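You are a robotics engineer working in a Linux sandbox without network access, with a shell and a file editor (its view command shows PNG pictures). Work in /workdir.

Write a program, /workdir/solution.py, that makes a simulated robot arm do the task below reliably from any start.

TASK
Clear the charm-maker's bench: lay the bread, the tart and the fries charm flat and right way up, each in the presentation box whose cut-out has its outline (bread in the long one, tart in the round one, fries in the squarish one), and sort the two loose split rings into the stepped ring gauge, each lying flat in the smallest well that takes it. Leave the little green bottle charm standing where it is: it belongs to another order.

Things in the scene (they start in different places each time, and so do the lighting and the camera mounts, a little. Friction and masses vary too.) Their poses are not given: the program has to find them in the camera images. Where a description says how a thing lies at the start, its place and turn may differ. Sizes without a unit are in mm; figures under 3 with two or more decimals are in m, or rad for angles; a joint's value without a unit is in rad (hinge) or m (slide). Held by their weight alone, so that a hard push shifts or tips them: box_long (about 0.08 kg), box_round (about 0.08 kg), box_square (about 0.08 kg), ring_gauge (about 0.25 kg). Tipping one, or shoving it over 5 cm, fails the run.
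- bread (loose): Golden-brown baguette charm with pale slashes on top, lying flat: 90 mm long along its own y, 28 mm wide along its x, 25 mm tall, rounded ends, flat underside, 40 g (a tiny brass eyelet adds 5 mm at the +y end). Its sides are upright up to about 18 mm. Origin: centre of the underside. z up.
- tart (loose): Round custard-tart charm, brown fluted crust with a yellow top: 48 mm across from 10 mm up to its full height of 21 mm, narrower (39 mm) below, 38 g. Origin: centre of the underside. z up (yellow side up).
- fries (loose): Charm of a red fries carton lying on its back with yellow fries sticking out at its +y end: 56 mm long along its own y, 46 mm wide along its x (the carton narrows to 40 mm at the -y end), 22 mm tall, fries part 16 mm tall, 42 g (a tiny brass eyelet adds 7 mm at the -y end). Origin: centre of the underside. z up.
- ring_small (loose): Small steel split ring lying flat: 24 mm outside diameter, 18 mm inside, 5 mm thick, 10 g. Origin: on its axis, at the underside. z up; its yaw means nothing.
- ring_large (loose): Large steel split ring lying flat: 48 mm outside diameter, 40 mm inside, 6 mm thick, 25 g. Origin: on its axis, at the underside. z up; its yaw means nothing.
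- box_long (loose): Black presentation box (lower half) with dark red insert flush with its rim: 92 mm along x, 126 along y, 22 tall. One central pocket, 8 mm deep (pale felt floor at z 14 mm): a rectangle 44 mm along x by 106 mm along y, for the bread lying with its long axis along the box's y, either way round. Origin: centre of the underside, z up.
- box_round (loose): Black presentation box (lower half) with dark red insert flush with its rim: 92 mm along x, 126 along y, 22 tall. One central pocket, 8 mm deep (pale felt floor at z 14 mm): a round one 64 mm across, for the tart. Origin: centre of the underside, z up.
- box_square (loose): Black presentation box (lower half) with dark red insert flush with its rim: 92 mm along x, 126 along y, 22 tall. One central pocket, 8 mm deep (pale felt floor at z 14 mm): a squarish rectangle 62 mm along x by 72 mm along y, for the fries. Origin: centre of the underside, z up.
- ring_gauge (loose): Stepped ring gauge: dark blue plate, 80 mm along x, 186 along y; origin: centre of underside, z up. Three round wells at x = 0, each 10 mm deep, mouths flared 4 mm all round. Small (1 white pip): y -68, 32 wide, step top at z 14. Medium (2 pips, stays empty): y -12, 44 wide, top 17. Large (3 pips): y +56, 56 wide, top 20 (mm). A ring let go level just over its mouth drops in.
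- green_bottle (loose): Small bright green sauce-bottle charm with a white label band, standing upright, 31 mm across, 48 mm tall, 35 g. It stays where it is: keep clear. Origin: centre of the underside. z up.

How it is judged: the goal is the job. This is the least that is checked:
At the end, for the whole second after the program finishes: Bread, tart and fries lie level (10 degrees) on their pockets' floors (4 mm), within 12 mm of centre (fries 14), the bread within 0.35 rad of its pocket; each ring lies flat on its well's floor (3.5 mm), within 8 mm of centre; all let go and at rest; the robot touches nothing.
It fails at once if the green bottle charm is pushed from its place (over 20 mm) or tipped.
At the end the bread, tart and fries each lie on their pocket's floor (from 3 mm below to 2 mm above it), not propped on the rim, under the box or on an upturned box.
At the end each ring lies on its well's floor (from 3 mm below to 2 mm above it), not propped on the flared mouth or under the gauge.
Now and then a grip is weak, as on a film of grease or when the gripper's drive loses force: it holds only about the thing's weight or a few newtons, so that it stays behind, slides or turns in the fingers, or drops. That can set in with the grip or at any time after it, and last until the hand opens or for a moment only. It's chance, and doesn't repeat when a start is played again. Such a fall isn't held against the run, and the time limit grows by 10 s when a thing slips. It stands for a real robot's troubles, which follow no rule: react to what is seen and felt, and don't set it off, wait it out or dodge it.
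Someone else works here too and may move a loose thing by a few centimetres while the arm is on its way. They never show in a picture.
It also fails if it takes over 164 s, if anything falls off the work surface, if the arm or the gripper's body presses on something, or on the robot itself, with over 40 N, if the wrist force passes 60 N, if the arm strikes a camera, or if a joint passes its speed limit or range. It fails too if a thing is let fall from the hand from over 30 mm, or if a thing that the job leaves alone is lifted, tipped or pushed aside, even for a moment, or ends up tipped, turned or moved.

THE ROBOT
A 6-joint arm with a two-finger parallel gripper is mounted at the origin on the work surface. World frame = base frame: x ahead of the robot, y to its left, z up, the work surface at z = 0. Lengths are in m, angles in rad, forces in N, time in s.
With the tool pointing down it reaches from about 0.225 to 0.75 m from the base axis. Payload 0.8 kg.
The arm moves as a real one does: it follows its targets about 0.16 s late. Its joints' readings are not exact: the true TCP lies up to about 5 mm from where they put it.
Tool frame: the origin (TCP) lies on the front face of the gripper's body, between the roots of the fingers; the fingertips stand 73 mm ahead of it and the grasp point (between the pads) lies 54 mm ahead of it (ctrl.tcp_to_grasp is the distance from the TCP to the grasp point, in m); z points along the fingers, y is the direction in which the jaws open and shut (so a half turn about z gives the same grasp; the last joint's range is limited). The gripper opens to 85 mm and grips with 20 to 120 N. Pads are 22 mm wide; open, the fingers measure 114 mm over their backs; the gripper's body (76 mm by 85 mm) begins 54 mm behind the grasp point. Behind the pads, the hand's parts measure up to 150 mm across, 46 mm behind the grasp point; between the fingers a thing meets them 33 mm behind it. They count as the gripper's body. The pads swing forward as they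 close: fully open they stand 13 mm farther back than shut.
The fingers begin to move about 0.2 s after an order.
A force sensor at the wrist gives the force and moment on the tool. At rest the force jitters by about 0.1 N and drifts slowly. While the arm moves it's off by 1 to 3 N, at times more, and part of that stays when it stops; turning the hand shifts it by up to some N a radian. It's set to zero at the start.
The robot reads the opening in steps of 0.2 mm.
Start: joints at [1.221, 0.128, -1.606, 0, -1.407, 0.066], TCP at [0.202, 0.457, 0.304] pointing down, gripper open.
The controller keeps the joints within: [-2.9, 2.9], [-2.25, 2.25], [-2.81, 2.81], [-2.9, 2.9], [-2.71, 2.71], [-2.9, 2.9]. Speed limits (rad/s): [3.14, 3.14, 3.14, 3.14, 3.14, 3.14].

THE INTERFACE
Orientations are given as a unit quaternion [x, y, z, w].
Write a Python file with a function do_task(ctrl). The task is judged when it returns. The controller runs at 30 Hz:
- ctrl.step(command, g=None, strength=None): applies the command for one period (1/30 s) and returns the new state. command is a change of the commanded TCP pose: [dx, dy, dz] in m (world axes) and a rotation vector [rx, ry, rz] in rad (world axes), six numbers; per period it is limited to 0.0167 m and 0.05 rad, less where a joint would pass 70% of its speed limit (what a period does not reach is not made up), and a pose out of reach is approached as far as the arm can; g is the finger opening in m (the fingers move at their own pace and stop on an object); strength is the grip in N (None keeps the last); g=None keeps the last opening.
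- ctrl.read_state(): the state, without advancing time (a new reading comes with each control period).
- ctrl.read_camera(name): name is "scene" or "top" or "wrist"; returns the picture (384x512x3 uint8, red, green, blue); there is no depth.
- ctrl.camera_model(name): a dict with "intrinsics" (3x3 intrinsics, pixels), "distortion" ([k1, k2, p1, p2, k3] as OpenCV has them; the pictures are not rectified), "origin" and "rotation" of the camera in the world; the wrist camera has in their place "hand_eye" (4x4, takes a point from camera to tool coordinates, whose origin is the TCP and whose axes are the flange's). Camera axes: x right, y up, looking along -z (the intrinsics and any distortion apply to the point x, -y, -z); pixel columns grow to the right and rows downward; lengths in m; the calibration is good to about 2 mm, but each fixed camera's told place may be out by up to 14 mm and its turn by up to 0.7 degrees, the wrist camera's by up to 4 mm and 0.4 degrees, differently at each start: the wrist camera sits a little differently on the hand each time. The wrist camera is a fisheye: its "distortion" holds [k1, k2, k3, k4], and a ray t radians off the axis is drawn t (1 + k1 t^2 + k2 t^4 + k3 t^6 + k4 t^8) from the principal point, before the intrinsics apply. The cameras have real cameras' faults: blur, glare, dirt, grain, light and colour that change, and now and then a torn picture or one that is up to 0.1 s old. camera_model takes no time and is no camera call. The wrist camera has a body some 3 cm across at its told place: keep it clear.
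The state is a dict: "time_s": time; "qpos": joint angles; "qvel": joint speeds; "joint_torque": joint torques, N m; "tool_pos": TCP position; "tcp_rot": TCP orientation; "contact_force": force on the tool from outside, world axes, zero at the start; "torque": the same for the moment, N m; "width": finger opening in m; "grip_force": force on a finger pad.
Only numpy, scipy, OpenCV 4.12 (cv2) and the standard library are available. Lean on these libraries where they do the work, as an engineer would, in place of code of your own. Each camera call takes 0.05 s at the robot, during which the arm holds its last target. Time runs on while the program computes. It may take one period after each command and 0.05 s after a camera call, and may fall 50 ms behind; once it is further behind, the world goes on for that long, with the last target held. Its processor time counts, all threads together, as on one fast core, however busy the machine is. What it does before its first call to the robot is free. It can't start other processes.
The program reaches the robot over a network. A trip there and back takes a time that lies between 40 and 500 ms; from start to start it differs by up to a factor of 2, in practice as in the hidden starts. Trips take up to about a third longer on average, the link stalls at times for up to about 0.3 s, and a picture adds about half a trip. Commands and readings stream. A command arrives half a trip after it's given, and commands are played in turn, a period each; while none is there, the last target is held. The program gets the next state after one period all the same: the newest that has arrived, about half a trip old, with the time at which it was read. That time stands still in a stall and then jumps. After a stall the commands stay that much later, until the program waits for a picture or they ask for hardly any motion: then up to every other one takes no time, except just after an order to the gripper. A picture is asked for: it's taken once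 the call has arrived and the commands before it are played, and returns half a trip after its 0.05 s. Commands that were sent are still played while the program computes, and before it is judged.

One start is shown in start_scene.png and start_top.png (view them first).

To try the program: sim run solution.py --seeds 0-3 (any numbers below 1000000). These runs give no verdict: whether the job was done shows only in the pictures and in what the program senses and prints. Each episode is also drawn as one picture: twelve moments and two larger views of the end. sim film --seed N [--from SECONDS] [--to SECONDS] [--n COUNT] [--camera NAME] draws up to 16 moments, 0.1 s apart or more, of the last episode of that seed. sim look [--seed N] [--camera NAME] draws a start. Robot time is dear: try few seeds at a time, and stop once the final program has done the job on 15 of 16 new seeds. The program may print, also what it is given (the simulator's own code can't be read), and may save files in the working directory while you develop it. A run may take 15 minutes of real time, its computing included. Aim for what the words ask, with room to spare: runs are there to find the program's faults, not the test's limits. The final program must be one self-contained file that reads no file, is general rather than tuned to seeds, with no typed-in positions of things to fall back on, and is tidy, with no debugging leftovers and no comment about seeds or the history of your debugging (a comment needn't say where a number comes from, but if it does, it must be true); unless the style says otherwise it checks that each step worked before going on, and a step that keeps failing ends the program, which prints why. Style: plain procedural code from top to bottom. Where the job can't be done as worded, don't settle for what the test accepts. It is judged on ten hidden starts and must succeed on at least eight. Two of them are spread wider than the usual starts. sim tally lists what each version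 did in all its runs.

View /workdir/start_scene.png

View /workdir/start_top.png

```bash
cd /workdir; ls -la; sim --help; sim run --help; sim look --help; sim film --help; nproc; python3 -c "import cv2,scipy,numpy;print(cv2.__version__,scipy.__version__,numpy.__version__)"
```

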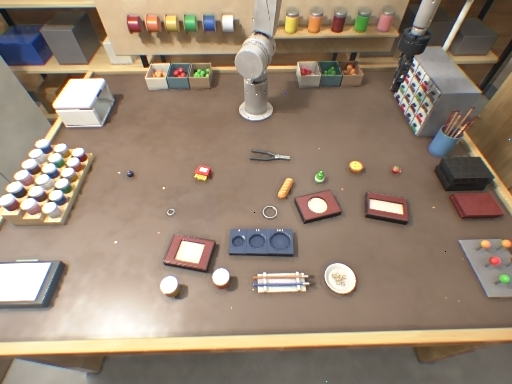

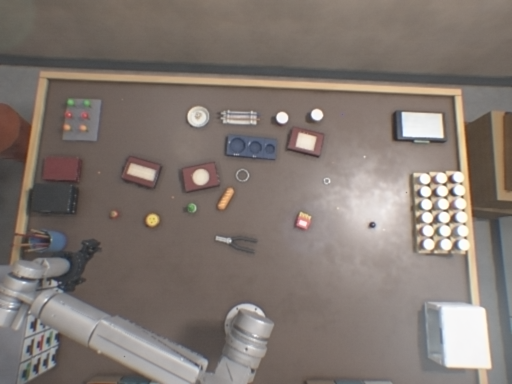

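```text
total 448
drwxr-xr-x  3 agent agent   4096 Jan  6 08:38 .
drwxr-xr-x 23 root  root    4096 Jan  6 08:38 ..
drwxr-xr-x  2 agent agent   4096 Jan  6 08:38 pics
-rw-r--r--  1 agent agent 228765 Jan  1  1970 start_scene.png
-rw-r--r--  1 agent agent 215183 Jan  1  1970 start_top.png
usage: sim [-h] {run,look,film,tally} ...

positional arguments:
  {run,look,film,tally}

options:
  -h, --help            show this help message and exit
usage: sim run [-h] [--seeds SEEDS] [--film] program

positional arguments:
  program

options:
  -h, --help     show this help message and exit
  --seeds SEEDS
  --film
usage: sim look [-h] [--seed SEED] [--camera CAMERA]

options:
  -h, --help       show this help message and exit
  --seed SEED
  --camera CAMERA
usage: sim film [-h] [--seed SEED] [--from START] [--to STOP] [--n N]
                [--camera CAMERA]

options:
  -h, --help       show this help message and exit
  --seed SEED
  --from START
  --to STOP
  --n N
  --camera CAMERA
4
4.12.0 1.16.1 2.3.5
```

```bash
cd /workdir; for s in 1 2 3 4 5 6; do sim look --seed $s --camera top; done; sim look --seed 1 --camera wrist; sim look --seed 1; ls -la pics; sim tally
```

```text
picture: /workdir/pics/look_1.png
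picture: /workdir/pics/look_2.png
picture: /workdir/pics/look_3.png
picture: /workdir/pics/look_4.png
picture: /workdir/pics/look_5.png
picture: /workdir/pics/look_6.png
picture: /workdir/pics/look_7.png
picture: /workdir/pics/look_8.png
total 2004
drwxr-xr-x 2 agent agent   4096 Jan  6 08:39 .
drwxr-xr-x 3 agent agent   4096 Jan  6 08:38 ..
-rw-r--r-- 1 agent agent 207691 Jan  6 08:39 look_1.png
-rw-r--r-- 1 agent agent 277388 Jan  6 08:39 look_2.png
-rw-r--r-- 1 agent agent 229930 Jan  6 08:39 look_3.png
-rw-r--r-- 1 agent agent 211421 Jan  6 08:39 look_4.png
-rw-r--r-- 1 agent agent 206582 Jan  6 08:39 look_5.png
-rw-r--r-- 1 agent agent 293188 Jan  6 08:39 look_6.png
-rw-r--r-- 1 agent agent 349000 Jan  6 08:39 look_7.png
-rw-r--r-- 1 agent agent 251366 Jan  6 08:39 look_8.png
no runs yet
```

```bash
cd /workdir; python3 -c "
import cv2,numpy as np
im=[cv2.imread(f'pics/look_{i}.png') for i in range(1,9)]
print([i.shape for i in im])
cv2.imwrite('m.png',np.vstack([np.hstack(im[0:3]),np.hstack(im[3:6]),np.hstack(im[6:8]+[im[0]*0])]))"
```

View /workdir/m.png

```text
[(384, 512, 3), (384, 512, 3), (384, 512, 3), (384, 512, 3), (384, 512, 3), (384, 512, 3), (384, 512, 3), (384, 512, 3)]
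```

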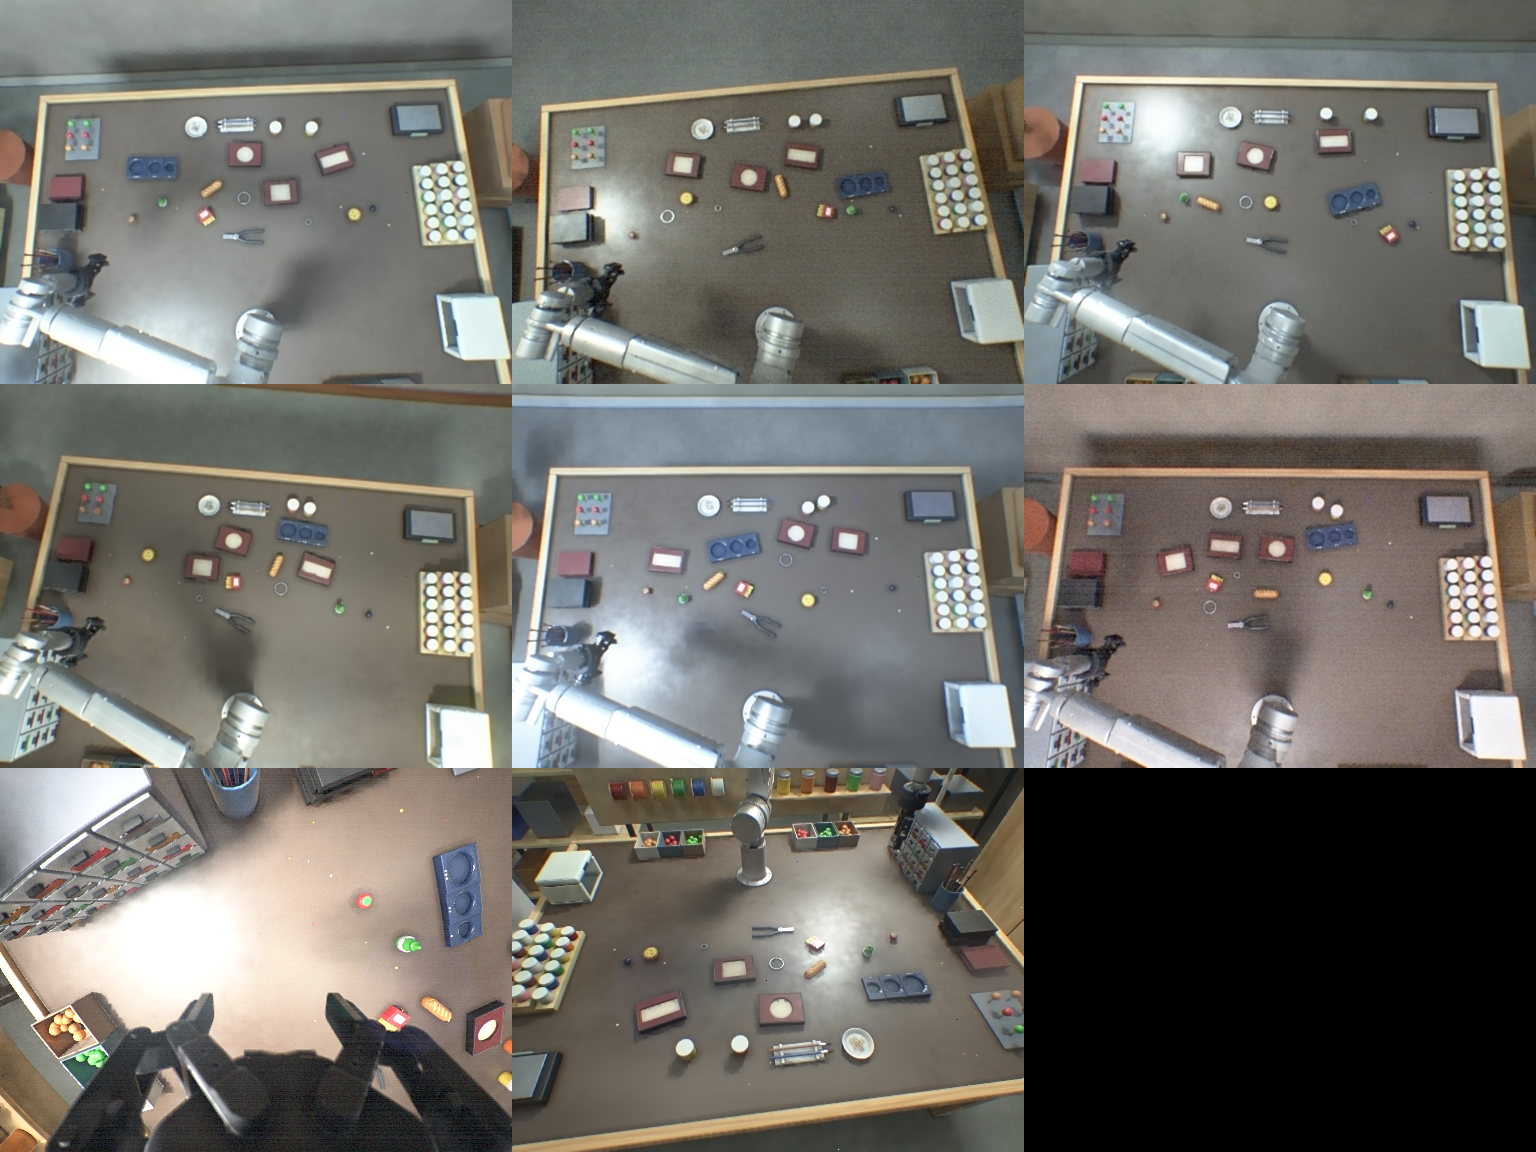

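```bash
cd /workdir; mkdir -p data; cat > probe.py <<'E'
import numpy as np, pickle, time, os
from scipy.spatial.transform import Rotation as R
def do_task(ctrl):
    np.set_printoptions(precision=4,suppress=True,linewidth=150)
    s=ctrl.read_state(); print(s); print(ctrl.tcp_to_grasp, [a for a in dir(ctrl) if a[0]!='_'])
    cm={n:ctrl.camera_model(n) for n in ('scene','top','wrist')}; print(cm)
    rec=[];log=[]
    def shot(n):
        t0=ctrl.read_state()['time_s'];im=ctrl.read_camera(n); s=ctrl.read_state(); rec.append((n,im,s)); print(n,t0,s['time_s'],s['tool_pos'],s['qpos'],s['contact_force'],s['width'])
    shot('top');shot('scene');shot('wrist')
    cur=[np.array(s['tool_pos']),R.from_quat(s['tcp_rot'])]
    print(cur[1].as_matrix())
    def move(p,yaw,g=None):
        r=R.from_euler('z',yaw)*R.from_euler('x',np.pi)
        d=np.array(p)-cur[0]; w=(r*cur[1].inv()).as_rotvec()
        n=int(max(np.linalg.norm(d)/0.008,np.linalg.norm(w)/0.025,10))+1
        u=np.linspace(0,1,n+1); u=np.diff(u*u*(3-2*u))
        for k in u: log.append((cur[0].copy(),ctrl.step(np.r_[d*k,w*k],g))); cur[0]=cur[0]+d*k
        cur[1]=r
        for k in range(20): log.append((cur[0].copy(),ctrl.step(np.zeros(6),g)))
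    m=cur[1].as_matrix(); y0=np.arctan2(m[1,0],m[0,0]); print('yaw',y0)
    base=0 if abs(y0)<np.pi/2 else np.pi
    for p,y in [((.36,.25,.30),0),((.36,0,.30),0),((.36,-.25,.30),0),((.40,-.2,.2),0),((.40,0,.2),0),((.40,0,.2),1.2),((.40,0,.2),-1.2),((.40,.2,.2),0)]:
        move(p,base+y); shot('wrist')
    shot('top');shot('scene')
    for g in (0.06,0.04,0.0):
        move((.40,.2,.2),base,g); shot('wrist')
    pickle.dump((cm,rec,log),open('data/probe_%d.pkl'%len(os.listdir('data')),'wb'))
E
sim run probe.py --seeds 1
```

```text
seed 1: ran (23.72 s)
  peaks (forces smoothed over 0.04 s; joint_speed as a share of its limit): {'wrist_N': 1.52, 'joint_speed': 0.34}
  printed:
    {'time_s': 0.0, 'qpos': array([ 1.2207,  0.1282, -1.6064,  0.0001, -1.407 ,  0.0659]), 'qvel': array([-0.    , -0.0002, -0.0015, -0.0002,  0.0009,  0.0016]), 'joint_torque': array([  0.0285, -17.7532,  13.9007,  -0.5535,   0.0155,   0.0264]), 'tool_pos': array([0.2019, 0.4574, 0.3039]), 'tcp_rot': array([ 0.8378,  0.5459, -0.0001, -0.    ]), 'contact_force': array([0., 0., 0.]), 'torque': array([0.0067, 0.0045, 0.0025]), 'grip_force': 0.0, 'width': 0.085293}
    0.0539 ['Unreachable', 'camera_model', 'read_camera', 'read_state', 'step', 'tcp_to_grasp']
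    {'scene': {'intrinsics': array([[278.9333,   0.    , 255.7667],
           [  0.    , 278.9333, 191.7667],
           [  0.    ,   0.    ,   1.    ]]), 'distortion': array([0., 0., 0., 0., 0.]), 'origin': array([ 1.0118, -0.0649,  0.727 ]), 'rotation': array([0.241 , 0.2082, 0.6319, 0.7066])}, 'top': {'intrinsics': array([[341.2693,   0.    , 255.5   ],
           [  0.    , 341.2693, 191.5   ],
           [  0.    ,   0.    ,   1.    ]]), 'distortion': array([-0.05,  0.06,  0.  ,  0.  ,  0.  ]), 'origin': array([ 0.2247, -0.003 ,  1.26  ]), 'rotation': array([-0.076 ,  0.0686,  0.7176, -0.6889])}, 'wrist': {'intrinsics': array([[189.64,   0.  , 255.5 ],
           [  0.  , 190.08, 191.5 ],
           [  0.  ,   0.  ,   1.  ]]), 'distortion': array([0.3497, 0.0012, 0.    , 0.    ]), 'hand_eye': array([[ 0.0011,  0.9611,  0.2763,  0.0683],
           [ 1.    , -0.0011,  0.0001, -0.0136],
           [ 0.0004,  0.2763, -0.9611, -0.0709],
           [ 0.    ,  0.    ,  0.    ,  1.    ]])}}
    top 0.0 0.1083 [0.2019 0.4574 0.3039] [ 1.2207  0.1282 -1.6064  0.0001 -1.407   0.0659] [ 0.087  -0.0489  0.0414] 0.085293
    scene 0.1083 0.2667 [0.2019 0.4574 0.3039] [ 1.2207  0.1282 -1.6064  0.0001 -1.407   0.0659] [-0.0354  0.0308 -0.0064] 0.085293
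    wrist 0.2667 0.4167 [0.2019 0.4574 0.3039] [ 1.2207  0.1282 -1.6064  0.0001 -1.407   0.0659] [ 0.1286  0.1472 -0.0782] 0.085293
    [[ 0.4039  0.9148 -0.0002]
     [ 0.9148 -0.4039 -0.    ]
     [-0.0001 -0.0001 -1.    ]]
    yaw 1.1549760342821616
    wrist 2.65 2.8083 [0.3599 0.25   0.2999] [ 0.6823 -0.0387 -1.7882 -0.0001 -1.3925  0.6822] [-1.2641  0.2419  0.028 ] 0.085293
    wrist 4.5417 4.7083 [0.36   0.0002 0.3001] [ 0.0922 -0.263  -1.9849 -0.0003 -1.4194  0.0916] [-1.1953 -0.0381 -0.0461] 0.085293
    wrist 6.4417 6.6 [ 0.3602 -0.2497  0.3   ] [-0.5312 -0.039  -1.7881  0.0001 -1.3924 -0.5318] [-1.175   0.2333 -0.1005] 0.085293
    wrist 7.7667 7.9333 [ 0.4    -0.2002  0.2003] [-0.3904  0.0673 -1.9081 -0.0003 -1.1654 -0.3899] [-1.1312 -0.0965  0.2034] 0.085293
    wrist 9.4667 9.625 [ 0.3999 -0.0003  0.1999] [ 0.0814 -0.062  -2.0387  0.0001 -1.165   0.0825] [-1.0821 -0.2116  0.1447] 0.085293
    wrist 11.8917 12.0417 [0.3999 0.     0.1999] [ 0.0822 -0.0621 -2.0387  0.0001 -1.1651 -1.1177] [ 0.3133 -0.1469  0.0059] 0.085293
    wrist 15.95 16.0917 [ 0.4    -0.      0.2001] [ 0.0822 -0.0621 -2.0383 -0.0001 -1.1653  1.2825] [-1.7911  0.9081 -0.1475] 0.085293
    wrist 18.375 18.525 [0.4001 0.1999 0.2   ] [ 0.5369  0.0678 -1.9083 -0.0003 -1.1655  0.5374] [-1.2172 -0.1777  0.1334] 0.085293
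    top 18.525 18.675 [0.4001 0.1999 0.2   ] [ 0.5369  0.0678 -1.9083 -0.0003 -1.1655  0.5374] [-1.2404 -0.2447 -0.0811] 0.085293
    scene 18.675 18.8167 [0.4001 0.1999 0.2   ] [ 0.5369  0.0678 -1.9083 -0.0003 -1.1655  0.5374] [-1.2629 -0.2534  0.0267] 0.085293
    wrist 19.85 20.0083 [0.4 0.2 0.2] [ 0.5372  0.0678 -1.9082 -0.0003 -1.1655  0.5374] [-1.1709 -0.2136  0.0134] 0.060021
    wrist 21.0417 21.2 [0.4 0.2 0.2] [ 0.5372  0.0678 -1.9082 -0.0003 -1.1655  0.5374] [-1.1346 -0.2527  0.0755] 0.040095
    wrist 22.2333 22.3833 [0.4 0.2 0.2] [ 0.5372  0.0678 -1.9082 -0.0003 -1.1655  0.5374] [-1.1889 -0.4824  0.1013] 0.0
seed 1 drawn, picture: /workdir/pics/film_1_1.png
1 run
```

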